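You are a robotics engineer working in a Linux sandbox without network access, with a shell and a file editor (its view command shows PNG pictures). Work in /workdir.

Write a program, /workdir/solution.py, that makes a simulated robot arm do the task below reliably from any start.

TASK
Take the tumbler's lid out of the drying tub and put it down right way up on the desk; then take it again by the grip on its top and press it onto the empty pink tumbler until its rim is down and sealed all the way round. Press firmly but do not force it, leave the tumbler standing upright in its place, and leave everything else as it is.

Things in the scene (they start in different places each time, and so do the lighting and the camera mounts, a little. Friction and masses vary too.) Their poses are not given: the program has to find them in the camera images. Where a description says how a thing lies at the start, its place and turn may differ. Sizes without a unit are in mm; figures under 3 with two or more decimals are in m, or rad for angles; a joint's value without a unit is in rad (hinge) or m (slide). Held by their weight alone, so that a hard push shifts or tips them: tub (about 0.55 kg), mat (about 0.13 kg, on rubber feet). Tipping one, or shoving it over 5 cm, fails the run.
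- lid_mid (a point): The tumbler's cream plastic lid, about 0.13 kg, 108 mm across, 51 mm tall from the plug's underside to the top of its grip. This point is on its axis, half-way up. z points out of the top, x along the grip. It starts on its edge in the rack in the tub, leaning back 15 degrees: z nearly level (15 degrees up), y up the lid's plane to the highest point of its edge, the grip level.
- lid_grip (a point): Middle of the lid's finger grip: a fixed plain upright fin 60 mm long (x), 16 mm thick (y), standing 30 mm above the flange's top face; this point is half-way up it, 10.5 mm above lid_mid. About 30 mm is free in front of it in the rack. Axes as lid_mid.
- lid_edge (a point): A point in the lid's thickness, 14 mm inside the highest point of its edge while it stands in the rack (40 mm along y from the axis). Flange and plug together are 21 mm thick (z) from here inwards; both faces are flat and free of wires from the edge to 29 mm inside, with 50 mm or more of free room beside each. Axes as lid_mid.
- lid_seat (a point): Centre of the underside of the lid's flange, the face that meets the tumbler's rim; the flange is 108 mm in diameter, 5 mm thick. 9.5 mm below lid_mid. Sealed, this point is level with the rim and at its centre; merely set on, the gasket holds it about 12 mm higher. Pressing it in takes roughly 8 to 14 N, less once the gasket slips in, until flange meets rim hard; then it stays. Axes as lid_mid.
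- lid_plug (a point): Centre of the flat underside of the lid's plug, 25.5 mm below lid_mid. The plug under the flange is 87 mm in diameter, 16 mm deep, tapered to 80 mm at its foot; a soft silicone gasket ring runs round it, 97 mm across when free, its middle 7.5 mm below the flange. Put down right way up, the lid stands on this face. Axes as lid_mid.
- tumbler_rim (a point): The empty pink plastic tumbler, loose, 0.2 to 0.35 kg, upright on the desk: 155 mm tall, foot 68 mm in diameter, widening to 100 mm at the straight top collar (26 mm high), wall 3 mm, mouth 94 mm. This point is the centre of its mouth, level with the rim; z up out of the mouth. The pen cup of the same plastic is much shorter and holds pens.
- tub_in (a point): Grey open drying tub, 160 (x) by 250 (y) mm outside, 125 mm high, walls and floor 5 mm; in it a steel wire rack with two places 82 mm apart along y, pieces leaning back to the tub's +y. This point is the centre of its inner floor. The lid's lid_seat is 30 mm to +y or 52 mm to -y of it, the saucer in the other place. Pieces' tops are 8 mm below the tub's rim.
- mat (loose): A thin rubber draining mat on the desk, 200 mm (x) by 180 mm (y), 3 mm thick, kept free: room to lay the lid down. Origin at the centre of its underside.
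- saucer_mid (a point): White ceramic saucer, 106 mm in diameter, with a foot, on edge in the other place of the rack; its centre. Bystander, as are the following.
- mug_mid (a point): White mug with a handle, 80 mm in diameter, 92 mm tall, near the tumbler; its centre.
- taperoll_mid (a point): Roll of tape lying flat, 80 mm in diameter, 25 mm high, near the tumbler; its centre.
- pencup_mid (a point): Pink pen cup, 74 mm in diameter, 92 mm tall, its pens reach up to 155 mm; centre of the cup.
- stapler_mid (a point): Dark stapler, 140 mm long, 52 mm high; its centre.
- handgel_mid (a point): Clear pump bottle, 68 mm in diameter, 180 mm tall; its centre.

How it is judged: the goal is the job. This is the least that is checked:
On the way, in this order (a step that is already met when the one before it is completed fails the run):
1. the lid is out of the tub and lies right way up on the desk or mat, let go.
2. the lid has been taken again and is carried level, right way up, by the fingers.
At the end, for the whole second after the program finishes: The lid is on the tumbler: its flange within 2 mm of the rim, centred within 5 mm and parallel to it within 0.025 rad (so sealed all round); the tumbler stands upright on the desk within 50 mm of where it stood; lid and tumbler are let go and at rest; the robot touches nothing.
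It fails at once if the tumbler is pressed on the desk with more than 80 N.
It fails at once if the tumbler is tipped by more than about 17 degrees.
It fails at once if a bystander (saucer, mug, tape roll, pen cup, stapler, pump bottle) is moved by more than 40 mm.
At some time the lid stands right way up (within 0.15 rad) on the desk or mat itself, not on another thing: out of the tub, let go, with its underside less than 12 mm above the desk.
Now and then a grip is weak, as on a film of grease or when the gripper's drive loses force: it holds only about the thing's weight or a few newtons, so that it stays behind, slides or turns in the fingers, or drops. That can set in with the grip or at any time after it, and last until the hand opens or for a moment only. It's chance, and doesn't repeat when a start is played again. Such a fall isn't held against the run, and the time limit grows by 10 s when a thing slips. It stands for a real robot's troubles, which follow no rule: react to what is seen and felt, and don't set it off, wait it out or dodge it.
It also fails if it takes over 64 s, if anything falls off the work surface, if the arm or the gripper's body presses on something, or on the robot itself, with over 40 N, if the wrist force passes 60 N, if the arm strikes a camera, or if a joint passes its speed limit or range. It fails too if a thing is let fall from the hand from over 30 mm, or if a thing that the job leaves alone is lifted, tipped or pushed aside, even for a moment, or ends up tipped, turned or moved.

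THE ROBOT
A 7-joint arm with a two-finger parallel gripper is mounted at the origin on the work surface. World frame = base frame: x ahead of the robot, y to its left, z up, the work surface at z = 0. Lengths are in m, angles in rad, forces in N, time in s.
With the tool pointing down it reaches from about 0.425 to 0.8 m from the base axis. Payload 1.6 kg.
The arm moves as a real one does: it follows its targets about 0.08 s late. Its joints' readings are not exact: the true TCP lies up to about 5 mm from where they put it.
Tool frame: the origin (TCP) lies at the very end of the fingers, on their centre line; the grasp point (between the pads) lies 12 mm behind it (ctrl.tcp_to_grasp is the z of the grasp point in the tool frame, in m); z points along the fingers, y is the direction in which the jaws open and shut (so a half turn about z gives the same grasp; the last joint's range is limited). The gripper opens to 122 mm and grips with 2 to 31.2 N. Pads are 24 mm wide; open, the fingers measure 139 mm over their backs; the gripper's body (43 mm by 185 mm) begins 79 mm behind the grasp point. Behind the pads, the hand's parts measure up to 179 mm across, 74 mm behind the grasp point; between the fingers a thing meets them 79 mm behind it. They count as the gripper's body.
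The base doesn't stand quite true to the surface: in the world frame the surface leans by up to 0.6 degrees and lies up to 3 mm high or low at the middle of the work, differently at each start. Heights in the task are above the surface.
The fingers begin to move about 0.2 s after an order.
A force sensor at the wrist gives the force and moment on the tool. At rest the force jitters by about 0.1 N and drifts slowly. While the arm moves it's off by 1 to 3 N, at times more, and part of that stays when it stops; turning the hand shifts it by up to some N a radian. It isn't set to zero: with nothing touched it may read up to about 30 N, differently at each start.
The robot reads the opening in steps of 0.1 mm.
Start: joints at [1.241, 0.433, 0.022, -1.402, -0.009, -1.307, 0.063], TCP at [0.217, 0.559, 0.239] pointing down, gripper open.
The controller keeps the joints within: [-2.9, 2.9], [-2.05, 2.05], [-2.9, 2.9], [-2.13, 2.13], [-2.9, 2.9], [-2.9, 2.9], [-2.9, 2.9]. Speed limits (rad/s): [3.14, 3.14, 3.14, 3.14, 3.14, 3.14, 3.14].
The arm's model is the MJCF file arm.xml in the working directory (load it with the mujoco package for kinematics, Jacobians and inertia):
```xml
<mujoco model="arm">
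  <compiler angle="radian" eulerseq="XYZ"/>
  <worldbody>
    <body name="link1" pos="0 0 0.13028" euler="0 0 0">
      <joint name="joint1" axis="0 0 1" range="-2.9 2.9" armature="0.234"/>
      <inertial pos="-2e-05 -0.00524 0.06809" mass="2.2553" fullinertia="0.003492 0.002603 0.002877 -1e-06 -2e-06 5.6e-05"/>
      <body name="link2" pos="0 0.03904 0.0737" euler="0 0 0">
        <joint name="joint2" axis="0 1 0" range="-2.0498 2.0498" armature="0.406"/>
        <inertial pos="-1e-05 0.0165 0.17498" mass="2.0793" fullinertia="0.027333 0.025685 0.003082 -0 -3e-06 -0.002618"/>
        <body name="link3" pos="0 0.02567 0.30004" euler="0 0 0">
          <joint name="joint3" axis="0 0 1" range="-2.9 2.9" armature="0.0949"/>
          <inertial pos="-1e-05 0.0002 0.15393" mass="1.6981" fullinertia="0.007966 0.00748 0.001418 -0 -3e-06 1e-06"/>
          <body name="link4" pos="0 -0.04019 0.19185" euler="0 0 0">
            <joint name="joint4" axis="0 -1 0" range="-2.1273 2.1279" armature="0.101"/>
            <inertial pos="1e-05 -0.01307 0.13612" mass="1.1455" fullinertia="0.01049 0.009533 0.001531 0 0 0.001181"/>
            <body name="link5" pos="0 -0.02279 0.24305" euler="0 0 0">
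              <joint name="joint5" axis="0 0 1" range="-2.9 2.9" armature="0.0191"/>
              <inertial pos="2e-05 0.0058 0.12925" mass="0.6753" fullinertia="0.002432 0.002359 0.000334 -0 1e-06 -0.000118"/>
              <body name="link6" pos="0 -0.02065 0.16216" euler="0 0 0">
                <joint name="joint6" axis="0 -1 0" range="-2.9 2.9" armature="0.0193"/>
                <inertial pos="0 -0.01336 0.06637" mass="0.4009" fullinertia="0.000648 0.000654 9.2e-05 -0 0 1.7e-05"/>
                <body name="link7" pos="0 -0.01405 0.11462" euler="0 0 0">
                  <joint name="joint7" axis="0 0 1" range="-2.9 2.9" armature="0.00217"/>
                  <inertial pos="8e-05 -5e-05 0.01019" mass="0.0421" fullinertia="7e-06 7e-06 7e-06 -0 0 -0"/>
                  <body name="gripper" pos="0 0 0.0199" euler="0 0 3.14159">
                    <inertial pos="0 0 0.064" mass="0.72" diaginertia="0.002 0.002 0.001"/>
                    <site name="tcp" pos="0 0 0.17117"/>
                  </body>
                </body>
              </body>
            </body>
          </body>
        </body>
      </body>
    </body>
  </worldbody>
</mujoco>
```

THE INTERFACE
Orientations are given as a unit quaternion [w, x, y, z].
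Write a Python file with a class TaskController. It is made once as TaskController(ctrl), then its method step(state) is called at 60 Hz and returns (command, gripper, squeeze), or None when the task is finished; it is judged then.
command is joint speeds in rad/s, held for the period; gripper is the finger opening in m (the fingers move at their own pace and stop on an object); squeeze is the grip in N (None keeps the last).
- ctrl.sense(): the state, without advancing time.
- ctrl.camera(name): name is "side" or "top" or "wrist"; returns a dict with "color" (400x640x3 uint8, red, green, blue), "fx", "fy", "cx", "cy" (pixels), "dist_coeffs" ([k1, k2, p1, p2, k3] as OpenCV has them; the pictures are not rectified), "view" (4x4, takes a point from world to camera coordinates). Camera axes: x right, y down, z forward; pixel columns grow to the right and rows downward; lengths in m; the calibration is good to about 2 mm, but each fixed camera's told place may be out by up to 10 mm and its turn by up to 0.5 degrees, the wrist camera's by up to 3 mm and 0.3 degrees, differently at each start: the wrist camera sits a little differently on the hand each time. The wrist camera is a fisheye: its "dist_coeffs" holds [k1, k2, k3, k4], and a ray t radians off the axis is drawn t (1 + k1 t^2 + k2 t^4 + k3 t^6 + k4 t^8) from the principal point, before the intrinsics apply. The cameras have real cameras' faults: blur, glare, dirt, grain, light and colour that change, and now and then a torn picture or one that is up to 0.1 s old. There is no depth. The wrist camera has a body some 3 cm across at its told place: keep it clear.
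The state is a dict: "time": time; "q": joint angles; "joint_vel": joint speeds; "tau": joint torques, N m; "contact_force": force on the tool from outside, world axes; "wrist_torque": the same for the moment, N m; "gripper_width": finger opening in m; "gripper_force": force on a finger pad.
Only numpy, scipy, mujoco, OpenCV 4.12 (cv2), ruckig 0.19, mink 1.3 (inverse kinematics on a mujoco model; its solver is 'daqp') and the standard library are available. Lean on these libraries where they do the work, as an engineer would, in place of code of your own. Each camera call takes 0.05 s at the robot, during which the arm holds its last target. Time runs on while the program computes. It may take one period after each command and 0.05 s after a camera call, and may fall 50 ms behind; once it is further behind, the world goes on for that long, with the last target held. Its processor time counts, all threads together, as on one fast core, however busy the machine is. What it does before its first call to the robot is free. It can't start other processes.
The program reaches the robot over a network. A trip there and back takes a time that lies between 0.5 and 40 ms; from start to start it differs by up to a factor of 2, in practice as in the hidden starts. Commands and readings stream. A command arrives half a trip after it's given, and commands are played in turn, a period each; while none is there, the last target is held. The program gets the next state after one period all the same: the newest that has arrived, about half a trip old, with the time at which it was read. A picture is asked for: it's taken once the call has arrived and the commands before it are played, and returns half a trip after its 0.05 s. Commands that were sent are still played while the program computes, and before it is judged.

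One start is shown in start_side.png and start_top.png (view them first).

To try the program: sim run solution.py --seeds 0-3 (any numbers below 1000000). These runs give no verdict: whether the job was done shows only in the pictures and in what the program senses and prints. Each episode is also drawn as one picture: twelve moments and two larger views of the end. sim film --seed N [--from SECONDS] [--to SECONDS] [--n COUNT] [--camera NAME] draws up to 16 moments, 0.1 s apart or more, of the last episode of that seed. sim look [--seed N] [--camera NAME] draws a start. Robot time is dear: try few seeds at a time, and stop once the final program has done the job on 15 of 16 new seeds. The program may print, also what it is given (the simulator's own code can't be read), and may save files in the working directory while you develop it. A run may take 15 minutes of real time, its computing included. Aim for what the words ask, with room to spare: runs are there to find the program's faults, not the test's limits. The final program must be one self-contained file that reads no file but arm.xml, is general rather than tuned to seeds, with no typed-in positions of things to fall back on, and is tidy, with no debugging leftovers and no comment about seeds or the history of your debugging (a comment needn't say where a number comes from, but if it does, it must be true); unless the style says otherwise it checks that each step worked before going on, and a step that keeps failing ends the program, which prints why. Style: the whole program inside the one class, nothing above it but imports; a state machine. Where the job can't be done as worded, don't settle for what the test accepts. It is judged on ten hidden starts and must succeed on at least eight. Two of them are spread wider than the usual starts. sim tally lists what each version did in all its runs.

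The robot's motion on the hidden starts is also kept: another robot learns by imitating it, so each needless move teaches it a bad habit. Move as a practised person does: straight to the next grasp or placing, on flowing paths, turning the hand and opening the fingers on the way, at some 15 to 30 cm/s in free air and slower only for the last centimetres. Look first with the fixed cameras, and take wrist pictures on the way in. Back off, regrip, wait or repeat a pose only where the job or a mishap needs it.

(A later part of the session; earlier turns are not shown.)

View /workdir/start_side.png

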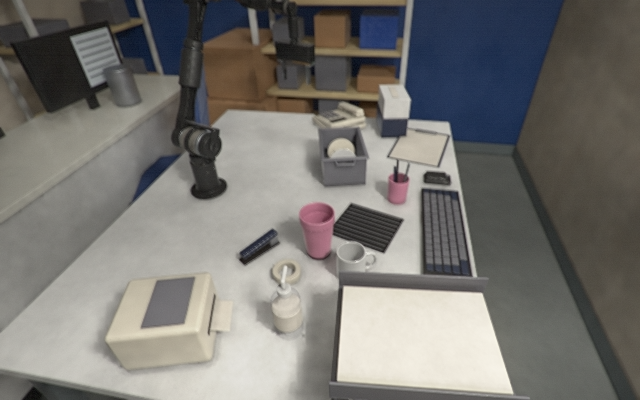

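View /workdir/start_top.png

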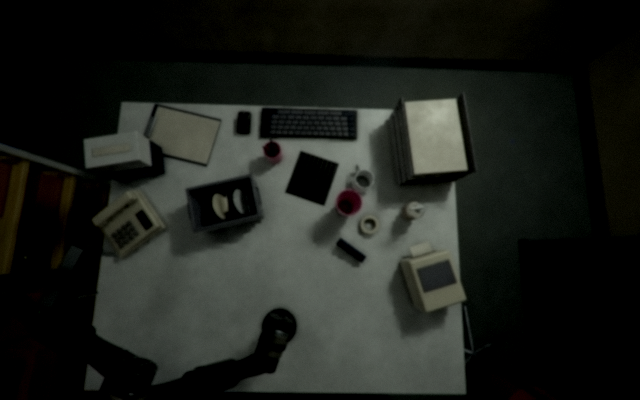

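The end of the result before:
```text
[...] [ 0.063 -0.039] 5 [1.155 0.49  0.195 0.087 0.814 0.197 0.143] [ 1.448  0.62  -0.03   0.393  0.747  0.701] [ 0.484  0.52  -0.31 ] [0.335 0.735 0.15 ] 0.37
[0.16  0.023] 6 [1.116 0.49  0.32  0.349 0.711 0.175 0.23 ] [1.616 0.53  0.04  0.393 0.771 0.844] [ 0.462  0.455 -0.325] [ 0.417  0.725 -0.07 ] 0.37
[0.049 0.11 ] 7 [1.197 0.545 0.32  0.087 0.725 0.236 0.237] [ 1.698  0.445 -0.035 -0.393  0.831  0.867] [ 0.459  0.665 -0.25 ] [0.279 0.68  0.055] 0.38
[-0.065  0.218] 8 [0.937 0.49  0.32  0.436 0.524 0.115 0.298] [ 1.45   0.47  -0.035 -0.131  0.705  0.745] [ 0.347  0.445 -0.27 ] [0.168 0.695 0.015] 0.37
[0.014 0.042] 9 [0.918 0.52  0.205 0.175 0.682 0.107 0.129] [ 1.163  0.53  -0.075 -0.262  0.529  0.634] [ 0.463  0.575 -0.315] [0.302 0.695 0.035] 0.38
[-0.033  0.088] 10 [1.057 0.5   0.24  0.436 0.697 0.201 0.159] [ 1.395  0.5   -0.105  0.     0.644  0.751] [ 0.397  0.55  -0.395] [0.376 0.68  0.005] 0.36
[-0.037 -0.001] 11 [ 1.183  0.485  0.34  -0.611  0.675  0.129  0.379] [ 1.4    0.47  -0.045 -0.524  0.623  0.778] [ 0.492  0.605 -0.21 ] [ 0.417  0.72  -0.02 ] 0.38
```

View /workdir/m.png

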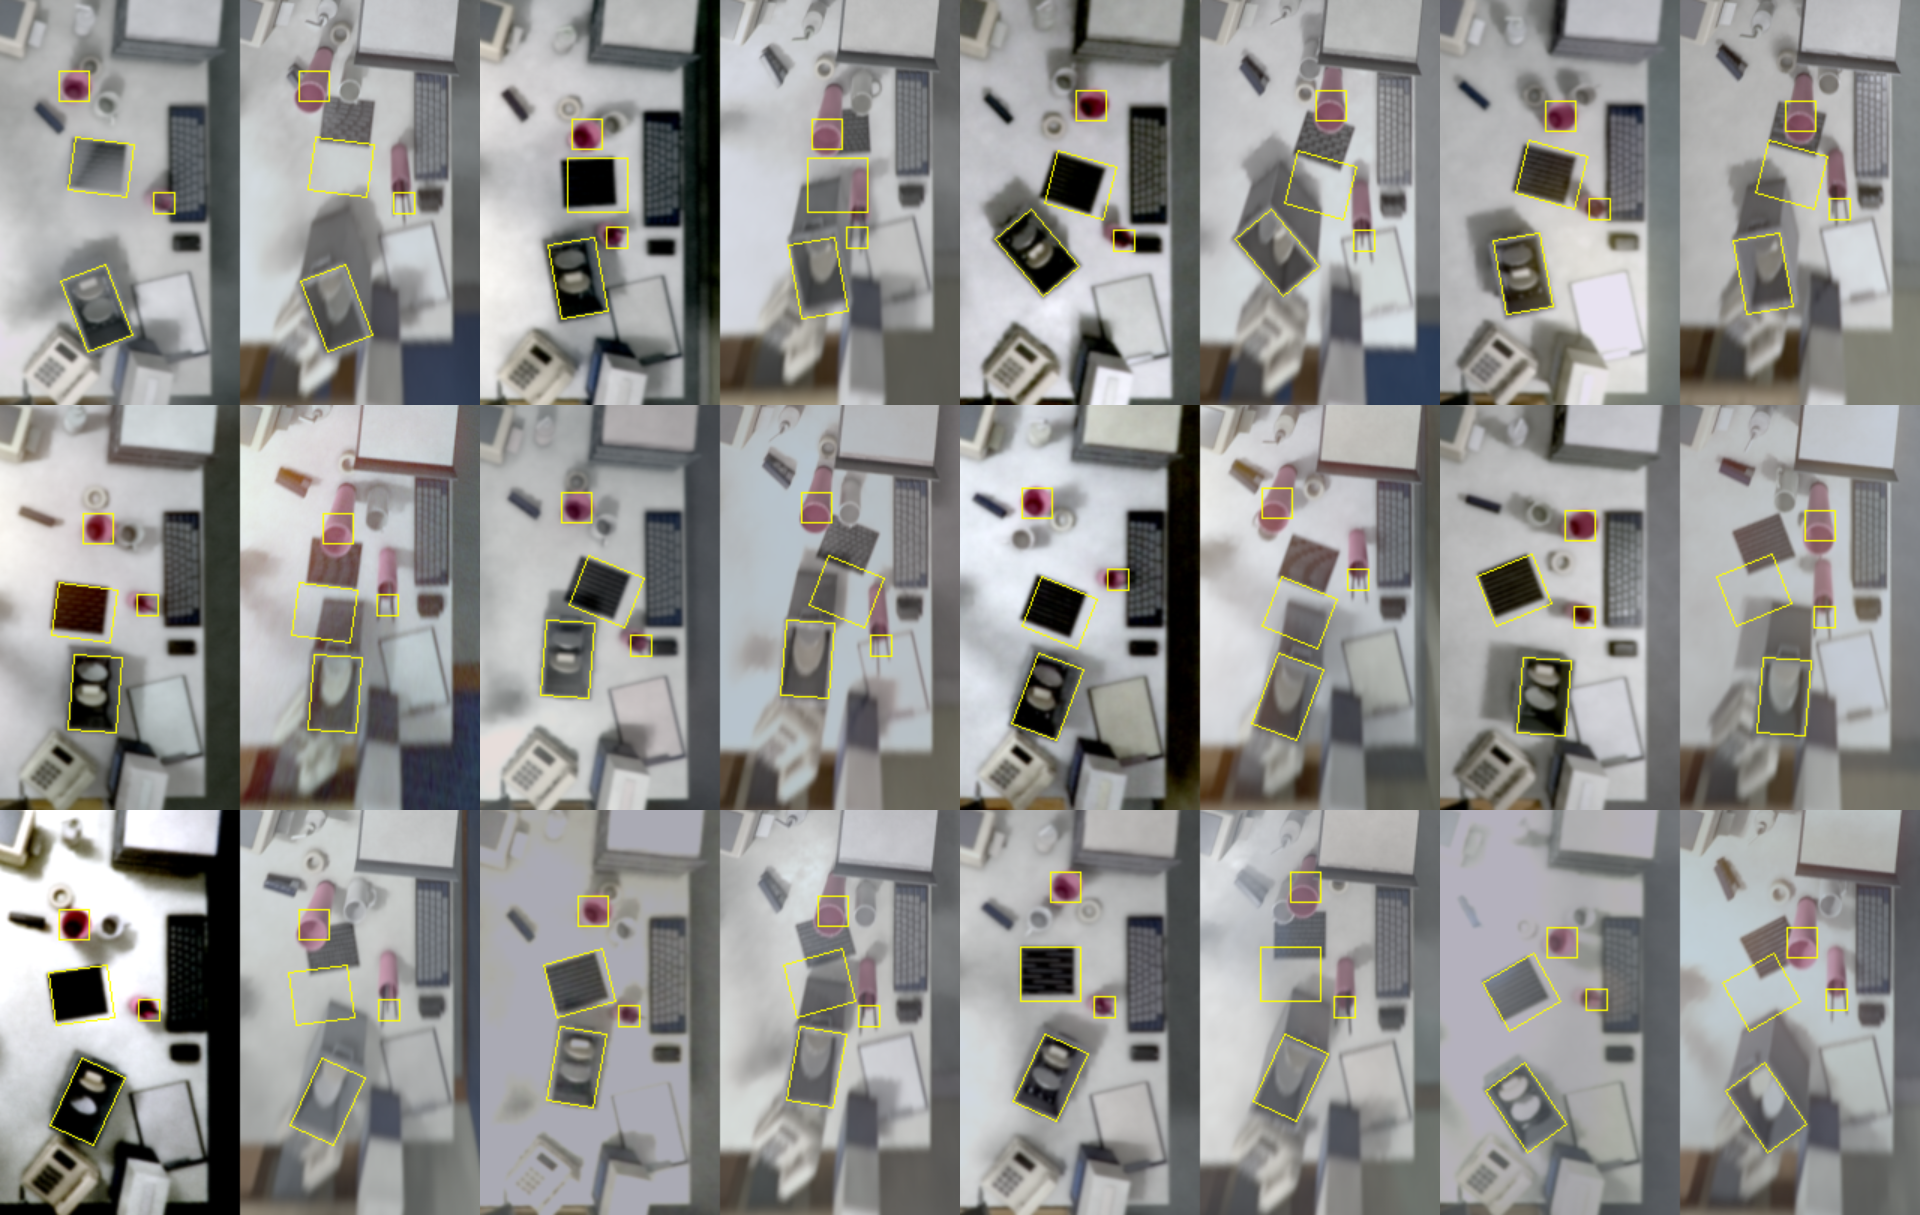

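```bash
cd /workdir; cat > dev/ik.py <<'E'
import numpy as np,mujoco,mink,time
from scipy.spatial.transform import Rotation as Rot
np.set_printoptions(precision=2,suppress=True,linewidth=170)
m=mujoco.MjModel.from_xml_path('arm.xml');c=mink.Configuration(m)
ft=mink.FrameTask('tcp','site',1,.3,lm_damping=1e-3);pt=mink.PostureTask(m,cost=np.array([0,0,.02,0,0,0,0])+1e-4)
lim=[mink.ConfigurationLimit(m,min_distance_from_limits=.05)]
pt.set_target(np.zeros(7))
def R(y,t): return Rot.from_euler('ZY',[y,t]).as_matrix()@np.diag([1,-1,-1.])
def go(a,b,n=40):
    for s in list(np.linspace(0,1,n))+[1]*10:
        p=a+(b-a)*s
        ft.set_target(mink.SE3.from_rotation_and_translation(mink.SO3.from_matrix(R(p[3],p[4])),p[:3]))
        c.integrate_inplace(mink.solve_ik(c,[ft,pt],1/60,'daqp',damping=1e-6,limits=lim),1/60)
    return np.linalg.norm(ft.compute_error(c))
q0=np.array([1.241,0.433,0.022,-1.402,-0.009,-1.307,0.063]);S=np.array([.217,.559,.239,1.2,0]);r=np.radians
for tx,ty in((.45,.12),(.52,.42),(.6,.3)):
  for ya in(-50,0,40):
    c.update(q0);G=np.array([tx,ty,.06,r(ya-90),r(20)]);e=go(S,G);print('grasp',tx,ty,ya,round(e,4),c.q)
c.update(q0);G=np.array([.5,.3,.2,r(-90),r(20)]);go(S,G);q1=c.q
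t=time.time();n=0
for mx in(.42,.5,.6):
  for ya in(-150,-130,-110,-90,-75,-60,-45,-30):
    c.update(q1);P=np.array([mx,-.03,.03,r(ya),r(-55)]);e=go(G,P);n+=50;print('place',mx,ya,round(e,4),c.q)
print((time.time()-t)/n)
E
python dev/ik.py
```

```text
grasp 0.45 0.12 -50 0.0146 [ 0.7   0.45 -0.62 -2.08  0.89 -0.57  1.87]
grasp 0.45 0.12 0 0.0 [ 0.1   0.39 -0.   -2.01  0.51 -0.77  1.29]
grasp 0.45 0.12 40 0.0 [ 0.14  0.5  -0.   -1.84  0.35 -1.02  0.8 ]
grasp 0.52 0.42 -50 0.0043 [ 0.96  0.64 -0.34 -1.67  0.4  -0.53  2.85]
grasp 0.52 0.42 0 0.0 [ 0.59  0.63 -0.   -1.58  0.42 -0.77  1.89]
grasp 0.52 0.42 40 0.0 [ 0.57  0.75  0.   -1.35  0.39 -1.12  1.26]
grasp 0.6 0.3 -50 0.0 [ 0.48  0.57 -0.   -1.71  0.15 -0.52  2.8 ]
grasp 0.6 0.3 0 0.0 [ 0.36  0.67 -0.   -1.51  0.43 -0.88  1.67]
grasp 0.6 0.3 40 0.0 [ 0.36  0.79  0.   -1.27  0.35 -1.22  1.09]
place 0.42 -150 0.0011 [ 0.29  0.92 -0.15 -1.55 -0.19 -1.59  2.85]
place 0.42 -130 0.0 [ 0.32  0.84 -0.   -1.72 -0.45 -1.48  2.84]
place 0.42 -110 0.0 [ 0.43  0.77 -0.   -1.9  -0.64 -1.32  2.8 ]
place 0.42 -90 0.0043 [ 0.66  0.74 -0.18 -2.08 -0.8  -1.07  2.74]
place 0.42 -75 0.0136 [ 1.29  1.24 -1.03 -2.08  0.11 -0.52  1.77]
place 0.42 -60 0.5612 [ 1.32  1.24 -1.08 -2.08  1.95 -0.33 -0.21]
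place 0.42 -45 0.3288 [ 1.38  1.38 -1.24 -2.08  1.77 -0.13 -0.39]
place 0.42 -30 0.7772 [ 2.37  0.36 -2.69 -2.08 -2.46 -0.03  2.85]
place 0.5 -150 0.0005 [ 0.2   1.01 -0.05 -1.29 -0.26 -1.75  2.85]
place 0.5 -130 0.0 [ 0.28  0.94 -0.   -1.47 -0.47 -1.6   2.76]
place 0.5 -110 0.0 [ 0.38  0.86 -0.   -1.68 -0.67 -1.41  2.7 ]
place 0.5 -90 0.0 [ 0.45  0.77 -0.   -1.91 -0.91 -1.21  2.7 ]
place 0.5 -75 0.0028 [ 0.56  0.73 -0.1  -2.08 -1.11 -1.01  2.73]
place 0.5 -60 0.0076 [ 1.22  1.26 -1.04 -2.08  0.06 -0.24  1.63]
place 0.5 -45 0.4714 [ 0.93  0.81 -0.57 -2.08  1.81  0.09 -0.58]
place 0.5 -30 0.5364 [ 1.11  0.54 -0.86 -2.08  0.9  -0.15  0.17]
place 0.6 -150 0.0 [ 0.15  1.2  -0.   -0.86 -0.33 -1.99  2.78]
place 0.6 -130 0.0 [ 0.25  1.1  -0.   -1.09 -0.51 -1.78  2.63]
place 0.6 -110 0.0 [ 0.33  0.99 -0.   -1.36 -0.69 -1.53  2.55]
place 0.6 -90 0.0 [ 0.38  0.88 -0.   -1.64 -0.92 -1.28  2.54]
place 0.6 -75 0.0 [ 0.4   0.8  -0.   -1.84 -1.14 -1.1   2.58]
place 0.6 -60 0.0 [ 0.38  0.73 -0.   -2.03 -1.45 -0.96  2.68]
place 0.6 -45 0.0356 [ 0.77  0.86 -0.6  -2.08 -1.69 -0.44  2.85]
place 0.6 -30 0.0178 [ 0.95  1.14 -1.12 -2.08  2.7  -0.36 -1.58]
0.00010356525580088297
```

```bash
cd /workdir; cat > dev/probe.py <<'E'
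import pickle, os, numpy as np, mujoco, mink, ruckig
from scipy.spatial.transform import Rotation as Rot
# development only: hovers over the tub and tumbler, at places found offline, and records pictures
T={0:(.52,.375,-.349,-.052,.445,-.365),2:(.455,.19,-.698,.03,.635,-.3),4:(.515,.31,.087,.03,.525,-.24),8:(.49,.32,.436,-.052,.445,-.27)}
class TaskController:
    def __init__(s, ctrl):
        s.c=ctrl;s.m=mujoco.MjModel.from_xml_path('arm.xml');s.cf=mink.Configuration(s.m)
        s.ft=mink.FrameTask('tcp','site',1,.3,lm_damping=1e-3);s.pt=mink.PostureTask(s.m,cost=np.array([0,0,.02,0,0,0,0])+1e-4);s.pt.set_target(np.zeros(7))
        s.lim=[mink.ConfigurationLimit(s.m,min_distance_from_limits=.05)]
        import glob
        s.fs=sorted(glob.glob('data/st*'),key=lambda f:int(f.split('_')[1][:-4]))
        s.views={k:pickle.load(open(s.fs[k],'rb'))['cams']['top'][0]['view'] for k in T}
        s.g=s.run();s.log=[];s.pics=[];s.w=.122
    def go(s,b,d,snap=()):
        a=s.p.copy();n=int(d*60)
        for i in range(1,n+1):
            u=i/n;s.p=a+(np.array(b)-a)*(10*u**3-15*u**4+6*u**5)
            if i in snap:s.snap()
            yield
    def snap(s):
        c=s.c.camera('wrist');c['st']=s.c.sense();c['before']=s.st;s.pics.append(c)
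    def run(s):
        v=s.c.camera('top')['view'];k=min(T,key=lambda k:abs(s.views[k]-v).sum());s.k=k
        x,y,a,o,tx,ty=T[k];o-=.025
        s.cf.update(s.st['q']);F=s.cf.get_transform_frame_to_world('tcp','site')
        s.p=np.r_[F.translation(),Rot.from_matrix(F.rotation().as_matrix()@np.diag([1,-1,-1.])).as_euler('ZYX')]
        s.w=.09
        P=lambda o,z:[x-np.sin(a)*o,y+np.cos(a)*o,z,a-np.pi/2,.436,0]
        yield from s.go(P(o-.03,.19),2.6,(125,140))
        yield from s.go(s.p,.3);s.snap()
        yield from s.go(P(o-.015,.145),.6)
        yield from s.go(s.p,.3);s.snap()
        yield from s.go(P(o-.015,.22),.7)
        yield from s.go([tx,ty+.08,.23,-np.pi/2,0,0],2.5,(110,125))
        yield from s.go(s.p,.3);s.snap()
        yield from s.go([tx,ty,.21,-np.pi/2,0,0],.8)
        yield from s.go(s.p,.5);s.snap()
    def step(s, st):
        s.st=st
        if next(s.g,1):
            pickle.dump((s.log,s.pics),open(f'data/probe{s.k}.pkl','wb'));return None
        R=Rot.from_euler('ZYX',s.p[3:]).as_matrix()@np.diag([1,-1,-1.])
        s.ft.set_target(mink.SE3.from_rotation_and_translation(mink.SO3.from_matrix(R),s.p[:3]))
        v=mink.solve_ik(s.cf,[s.ft,s.pt],1/60,'daqp',damping=1e-6,limits=s.lim);s.cf.integrate_inplace(v,1/60)
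        s.log.append((st,s.cf.q,s.p.copy()))
        return v,s.w,None
E
for s in 0 2 4 8; do sim run dev/probe.py --seeds $s; done; sim film --seed 4 --from 3 --to 8 --n 4; ls pics data
```

```text
seed 0: ran (10.36 s)
  peaks (forces smoothed over 0.04 s; joint_speed as a share of its limit): {'wrist_N': 3.42, 'joint_speed': 0.43}
seed 0 drawn, picture: /workdir/pics/film_13_0.png
1 run
seed 2: ran (10.36 s)
  peaks (forces smoothed over 0.04 s; joint_speed as a share of its limit): {'wrist_N': 2.66, 'joint_speed': 0.46}
seed 2 drawn, picture: /workdir/pics/film_14_2.png
1 run
seed 4: ran (10.36 s)
  peaks (forces smoothed over 0.04 s; joint_speed as a share of its limit): {'wrist_N': 1.91, 'joint_speed': 0.34}
seed 4 drawn, picture: /workdir/pics/film_15_4.png
1 run
seed 8: ran (10.36 s)
  peaks (forces smoothed over 0.04 s; joint_speed as a share of its limit): {'wrist_N': 2.2, 'joint_speed': 0.26}
seed 8 drawn, picture: /workdir/pics/film_16_8.png
1 run
picture: /workdir/pics/part_0_4.png
data:
probe0.pkl
probe2.pkl
probe4.pkl
probe8.pkl
st00_1277.pkl
st01_1274.pkl
st02_1282.pkl
st03_1278.pkl
st04_2550.pkl
st05_2556.pkl
st06_2553.pkl
st07_2559.pkl
st08_3808.pkl
st09_3811.pkl
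st10_3814.pkl
st11_3817.pkl

pics:
film_13_0.png
film_14_2.png
film_15_4.png
film_16_8.png
look_1.png
look_2.png
look_3.png
look_4.png
look_5.png
look_6.png
part_0_4.png
```

```bash
cd /workdir; cat > dev/v2.py <<'E'
import pickle,cv2,numpy as np,mujoco
np.set_printoptions(precision=4,suppress=True,linewidth=170)
rows=[]
for k in(0,2,4,8):
    log,P=pickle.load(open(f'data/probe{k}.pkl','rb'))
    rows.append(np.hstack([P[i]['color'][:330,80:560,::-1] for i in(2,3,6,7)]))
cv2.imwrite('m.png',np.vstack(rows))
m=mujoco.MjModel.from_xml_path('arm.xml');d=mujoco.MjData(m)
def fk(q):
    d.qpos[:]=q;mujoco.mj_kinematics(m,d);T=np.eye(4);T[:3,:3]=d.site_xmat[0].reshape(3,3);T[:3,3]=d.site_xpos[0];return T
for k in(0,2):
    log,P=pickle.load(open(f'data/probe{k}.pkl','rb'))
    for st,q,p in log[::17]: print(round(st['time'],2),(st['q']-q)*1e3,(fk(st['q'])[:3,3]-p[:3])*1e3,st['contact_force'].round(1),st['wrist_torque'].round(2),round(st['gripper_width'],3))
    for c in P: print(c['before']['time'],c['st']['time'],(np.linalg.inv(fk(c['st']['q']))@np.linalg.inv(c['view']))[:3,3],(np.linalg.inv(fk(c['before']['q']))@np.linalg.inv(c['view']))[:3,3])
E
python dev/v2.py | sed 's/\(\.[0-9][0-9]\)[0-9][0-9] /\1 /g'
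```

View /workdir/m.png

View /workdir/pics/film_15_4.png

```text
0.0 [-17.171   -3.80  25.74  -4.37 -11.28   0.35   9.1869] [-0.00  0.00  0.0001] [  4.6   8.6 -14.4] [ 0.21 -0.27 -0.1 ] 0.122
0.33 [  6.04  -3.45  -1.45   3.15  -4.65  -1.26 -21.9757] [-1.11  1.34  3.5013] [  4.3   8.7 -13.4] [ 0.2  -0.28 -0.08] 0.113
0.62 [ 24.08  -1.03  -2.42  12.90  -9.15   7.37 -68.2878] [-6.798  11.22  5.8355] [  4.1   9.2 -14.3] [ 0.23 -0.28 -0.09] 0.09
0.9 [  45.85    0.48     -2.35   17.31  -22.21    7.72 -112.14  ] [-12.11  17.46   6.4443] [  5.2   7.5 -14.5] [ 0.2  -0.32 -0.1 ] 0.09
1.18 [  66.671     5.70   -2.48   27.22  -39.05   -9.611  -128.0909] [-14.99  20.72   6.6899] [  7.7   6.  -14.2] [ 0.11 -0.37 -0.1 ] 0.09
1.47 [  70.781    13.28   -2.82     40.72  -45.69  -37.201  -120.4272] [-14.14  20.31   6.6432] [  7.7   4.2 -15.2] [-0.09 -0.36 -0.07] 0.09
1.75 [ 44.95  15.09 -10.83  44.49 -45.94 -56.374  -94.7531] [-5.03  7.40  6.1064] [  6.1   3.1 -15.4] [-0.28 -0.19 -0.07] 0.09
2.03 [ 20.07   8.60  -5.30  34.27 -28.08 -56.95 -69.9153] [-4.82  3.78  5.8212] [  6.    2.4 -15. ] [-0.3   0.   -0.05] 0.09
2.37 [  6.27   0.46  -5.28  18.93   -16.79 -31.94 -33.0078] [-0.73 -0.62  5.2018] [  3.5   1.7 -16.1] [-0.3   0.12 -0.02] 0.09
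2.7 [ 1.30 -7.03 -5.42  4.50 -9.25 -7.07 -3.6343] [ 1.26 -3.29  4.9086] [  3.5   2.  -15.9] [-0.29  0.19 -0.01] 0.09
2.98 [-0.38 -9.28 -5.31  1.45 -6.80 -3.50 -1.1141] [ 1.27 -4.02  5.1743] [  3.5   1.8 -15.4] [-0.28  0.19 -0.01] 0.09
3.32 [ -6.619  -29.27  -4.50   7.94 -13.65 -22.34   7.1711] [ 0.92 -7.01 17.5834] [  3.5   0.7 -14.6] [-0.28  0.21  0.01] 0.09
3.6 [ -5.79 -21.82  -3.61   3.46 -12.45 -16.09   5.2638] [ 0.87 -6.06 12.1848] [  2.9   2.  -17. ] [-0.29  0.19 -0.01] 0.09
3.88 [ 0.059  -9.94 -3.66  0.70 -5.90 -2.691  -1.5955] [ 1.10 -2.59  5.4521] [  3.5   1.5 -15.5] [-0.3  0.2 -0. ] 0.09
4.22 [  0.05   1.59  -3.56  -8.51   4.40  12.57 -15.0319] [ 0.22 -2.57 -3.5026] [  4.1   1.7 -14.8] [-0.26  0.15 -0.02] 0.09
4.5 [ -1.67  14.70  -3.636  -25.10  11.17  33.05 -26.2615] [ -0.79  -4.133  -16.6003] [  3.5   1.8 -16. ] [-0.28  0.17 -0.01] 0.09
4.78 [-1.21 -6.25 -3.68 -1.99 -4.78 -1.016  -3.0243] [ 0.25 -3.93  2.2995] [  3.3   1.5 -15.3] [-0.28  0.18  0.  ] 0.09
5.07 [13.248  -4.97 -3.26  2.946  -3.65  4.967  10.5296] [-0.13  4.75  4.229 ] [  3.6   1.8 -16.2] [-0.25  0.18  0.  ] 0.09
5.35 [32.97 -1.80 -3.42 10.77  1.56 20.49 32.4196] [ 3.35 17.00  6.8915] [  3.6   2.1 -14.5] [-0.24  0.17 -0.01] 0.09
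5.63 [53.85 -3.37 -3.48  7.59 12.58 31.84 55.0547] [ 4.397  28.29  6.5397] [  2.2   2.8 -15.1] [-0.19  0.13 -0.01] 0.09
5.92 [ 64.88 -12.42  -3.62  -6.98  23.82  28.78  68.9695] [ 2.32 34.44  4.3137] [  4.9   0.8 -13.6] [-0.15  0.05 -0.01] 0.09
6.2 [ 59.74 -29.69  -3.82 -19.30  30.33  14.04  67.55  ] [ 0.28 35.06  7.0002] [  3.6   1.  -13.7] [-0.08  0.02 -0.01] 0.09
6.48 [ 40.09 -33.41  -3.719  -22.22  27.68   3.839   49.5468] [-0.23 27.51  7.6995] [  2.9   0.4 -14.3] [0.   0.02 0.01] 0.09
6.82 [ 25.85 -27.65  -1.56 -16.02  19.18   0.28  22.1418] [ 1.18 19.46  7.6131] [  6.    3.5 -13.9] [ 0.26 -0.08  0.02] 0.09
7.15 [  9.407  -15.37  -2.72  -4.33   1.52  -1.34   2.8945] [-0.47  4.85  6.4357] [  4.5   1.3 -13. ] [0.05 0.02 0.02] 0.09
7.43 [-5.31 -9.75 -2.91  0.57 -5.36 -4.02 -3.8238] [-4.27 -4.24  5.6179] [  4.2   0.9 -13.9] [0.04 0.01 0.02] 0.09
7.78 [  4.59 -10.43  -2.155   -0.02  -5.27  -3.77  -1.9725] [-1.34  0.55  5.7241] [  4.9   1.7 -14. ] [ 0.11 -0.04  0.03] 0.09
8.06 [ 27.17 -28.60  -2.81 -15.90  -5.57    -5.03  22.2116] [-1.15 14.40  9.6812] [  4.7   2.3 -14.2] [ 0.14 -0.01  0.03] 0.09
8.34 [  8.085  -20.99  -4.30 -12.01  -6.27  -1.62  12.0755] [-4.64  4.00  7.7298] [  4.2   0.3 -12.6] [ 0.1  -0.02  0.02] 0.09
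8.62 [-2.46 -9.24 -5.11  0.83 -6.84 -4.80 -1.049 ] [-4.912  -3.91  6.0495] [  4.2  -0.4 -14.7] [0.06 0.01 0.02] 0.09
8.91 [-1.24 -9.20 -3.75  0.99 -6.39 -4.51 -3.5031] [-3.73 -2.86  6.0223] [  4.1   0.9 -13.8] [ 0.08 -0.    0.04] 0.09
2.11 2.16 [ 0.07 -0.01 -0.1485] [ 0.08 -0.01 -0.1493]
2.41 2.46 [ 0.07 -0.01 -0.1493] [ 0.08 -0.01 -0.1493]
3.05 3.1 [ 0.08 -0.01 -0.1493] [ 0.08 -0.01 -0.1493]
4.0 4.05 [ 0.08 -0.01 -0.1493] [ 0.08 -0.01 -0.1493]
6.56 6.61 [ 0.06 -0.01 -0.147 ] [ 0.08 -0.01 -0.1493]
6.86 6.91 [ 0.071  -0.01 -0.1485] [ 0.08 -0.01 -0.1493]
7.65 7.70 [ 0.08 -0.00 -0.1492] [ 0.08 -0.01 -0.1493]
9.00 9.05 [ 0.08 -0.01 -0.1494] [ 0.08 -0.01 -0.1493]
0.0 [-17.215   -3.78  25.67  -4.34 -11.08   0.325    9.0239] [-0.00  0.001   0.0001] [ -0.3  -3.1 -12.4] [ 0.11  0.17 -0.05] 0.122
0.33 [  5.46  -0.77  -1.46   7.72  -3.044   -1.238  -24.3681] [-0.61  3.20  3.6439] [ -0.4  -3.3 -12.4] [ 0.11  0.17 -0.04] 0.113
0.62 [ 30.681    9.96  -2.21  20.68  -7.01   6.04 -81.8694] [-9.807  15.91  2.353 ] [ -1.1  -2.2 -12.8] [ 0.16  0.17 -0.01] 0.09
0.9 [  54.69   15.82   -2.20   31.75  -21.86    3.10 -124.352 ] [-13.48  24.21   3.3314] [  0.2  -4.7 -11.9] [ 0.22  0.09 -0.05] 0.09
1.18 [  81.24   24.20   -2.35   46.03  -39.21  -17.89 -137.4412] [-15.07  29.17   4.1307] [ -2.9  -4.9 -13.4] [ 0.24 -0.06 -0.03] 0.09
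1.47 [  88.68   30.43   -2.74     56.29  -43.64  -45.05 -125.3377] [-13.11  28.82   4.6893] [ -0.9  -2.8 -14.6] [ 0.13 -0.21  0.02] 0.09
1.75 [  61.81   26.70  -10.77   51.62  -39.15  -60.60 -103.2702] [-5.93 16.33  4.5868] [ -2.   -4.1 -13. ] [-0.04 -0.23  0.04] 0.09
2.03 [ 29.52  14.60 -11.16  35.21 -16.95 -59.40 -83.8473] [-5.14  8.307   4.1403] [ -2.2  -2.2 -12.7] [-0.24 -0.16  0.04] 0.09
2.37 [ 18.65   3.47  -5.02  17.79   0.09 -33.22 -47.1415] [-4.09  8.51  3.6323] [ -3.   -1.4 -12.4] [-0.22 -0.01  0.05] 0.09
2.7 [-4.53 -2.82  0.02  3.08 -6.19 -5.73 -3.7001] [ 0.96 -2.63  2.1054] [ -2.1  -2.7 -12. ] [-0.26 -0.03  0.03] 0.09
2.98 [ 2.30 -2.82 -1.47  0.83 -5.12 -2.29 -0.4928] [-0.14 -0.46  1.4359] [ -1.9  -2.4 -12.6] [-0.25 -0.02  0.05] 0.09
3.32 [-35.73 -25.73  35.55   0.62 -21.88 -20.39  17.3933] [-1.78 -2.67 10.2213] [ -1.7  -3.2 -11.7] [-0.25 -0.02  0.07] 0.09
3.6 [-14.56 -17.12  16.71   0.58 -25.10 -13.13  20.39  ] [-0.59 -1.54  6.9774] [ -1.7  -2.3 -12.2] [-0.24 -0.02  0.03] 0.09
3.88 [ 3.26 -0.68 -4.04  0.13 -3.75 -1.35 -0.7233] [ 0.89 -0.778   0.8392] [ -2.1  -2.2 -12. ] [-0.25 -0.04  0.03] 0.09
4.22 [ 38.66  22.68 -48.29   0.00  27.17   9.47 -33.1222] [ 1.13 -1.89 -8.099 ] [ -1.6  -2.1 -12.7] [-0.29 -0.04  0.02] 0.09
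4.5 [  6.09  28.83 -13.12 -29.98  19.40  39.50 -30.2578] [ -3.39  -4.225  -23.1381] [ -3.9  -1.3 -11.5] [-0.27  0.02  0.05] 0.09
4.78 [ 4.12  4.38 -6.59 -5.45 -1.957   1.14 -2.7373] [-1.96 -2.37 -4.5706] [ -1.5  -2.1 -12.3] [-0.24 -0.04  0.04] 0.09
5.07 [15.33 -5.05 -4.16 -8.50 -7.29  9.96 19.2689] [-2.952   2.37 -0.8322] [ -2.2  -2.2 -13.1] [-0.23 -0.02  0.05] 0.09
5.35 [ 36.37 -21.13  -3.78 -23.09  -4.96  31.55  50.2126] [-6.61   11.31  1.9993] [ -2.2  -1.7 -13. ] [-0.21 -0.02  0.05] 0.09
5.63 [ 45.70 -34.50  -3.78 -41.73  10.82  45.68  64.7798] [-10.48  20.09   1.9976] [ -2.5  -1.7 -12.4] [-0.22 -0.09  0.05] 0.09
5.92 [ 39.91 -42.54  -3.72 -55.304   24.57  44.94  64.5198] [-12.59  24.81   1.9424] [ -2.5  -4.3 -12.2] [-0.17 -0.13  0.05] 0.09
6.2 [ 28.68 -41.57  -3.68 -57.12  33.78  33.89  58.11  ] [-12.17  25.754    2.1021] [ -1.4  -1.9 -13.1] [-0.13 -0.16  0.06] 0.09
6.48 [ 17.60 -33.09  -3.477  -46.58  30.23  22.215   45.4404] [-9.06 20.35  2.0699] [ -1.3  -1.5 -11.5] [-0.06 -0.19  0.05] 0.09
6.83 [  6.657  -19.52  -3.09 -26.97  16.37  13.28  21.719 ] [-4.95  9.17  1.8047] [ -0.9  -2.9 -11.5] [-0.06 -0.18  0.05] 0.09
7.16 [ 4.75 -5.55 -3.16 -7.17  2.14  4.58  4.7085] [-0.966   2.471   0.9623] [ -1.2  -2.8 -11.7] [ 0.01 -0.21  0.04] 0.09
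7.44 [-1.749  -0.34 -3.23  0.174  -2.84 -0.92 -1.5974] [-1.57 -3.48  0.5745] [ -2.1  -2.6 -12.4] [ 0.01 -0.21  0.04] 0.09
7.78 [ 3.62 -0.81 -3.16 -0.34 -3.31 -1.40 -0.5006] [-0.74 -0.06  0.7   ] [ -2.3  -2.4 -12.8] [ 0.01 -0.23  0.05] 0.09
8.06 [ 27.69 -13.68  -2.73 -12.78  -3.15  -5.19  19.3808] [-0.58 17.439   4.4884] [ -2.3  -1.9 -11.1] [ 0.03 -0.2   0.04] 0.09
8.34 [ 10.07  -8.81  -3.08 -11.09  -3.95   1.21  11.431 ] [-1.97  5.27  2.0647] [ -2.1  -2.5 -12.1] [-0.   -0.21  0.04] 0.09
8.62 [ 0.22 -0.04 -5.46  0.27 -3.98 -4.17 -0.0027] [-2.99 -3.11  0.6229] [ -2.  -3. -13.] [ 0.04 -0.21  0.05] 0.09
8.91 [ 2.513   0.08 -4.99  0.36 -3.18 -2.59 -0.8224] [-1.60 -1.42  0.5082] [ -1.8  -2.4 -12.5] [ 0.02 -0.21  0.05] 0.09
2.11 2.16 [ 0.07 -0.012  -0.1485] [ 0.08 -0.01 -0.1493]
2.41 2.46 [ 0.07 -0.00 -0.1487] [ 0.08 -0.01 -0.1493]
3.05 3.1 [ 0.081  -0.01 -0.1493] [ 0.08 -0.01 -0.1493]
4.0 4.05 [ 0.08 -0.01 -0.1493] [ 0.08 -0.01 -0.1493]
6.56 6.625 [ 0.07 -0.00 -0.148 ] [ 0.08 -0.01 -0.1496]
6.875 6.925 [ 0.07 -0.00 -0.1485] [ 0.08 -0.01 -0.1493]
7.65 7.70 [ 0.08 -0.01 -0.1493] [ 0.08 -0.01 -0.1493]
9.00 9.05 [ 0.08 -0.01 -0.1495] [ 0.08 -0.01 -0.1493]
```

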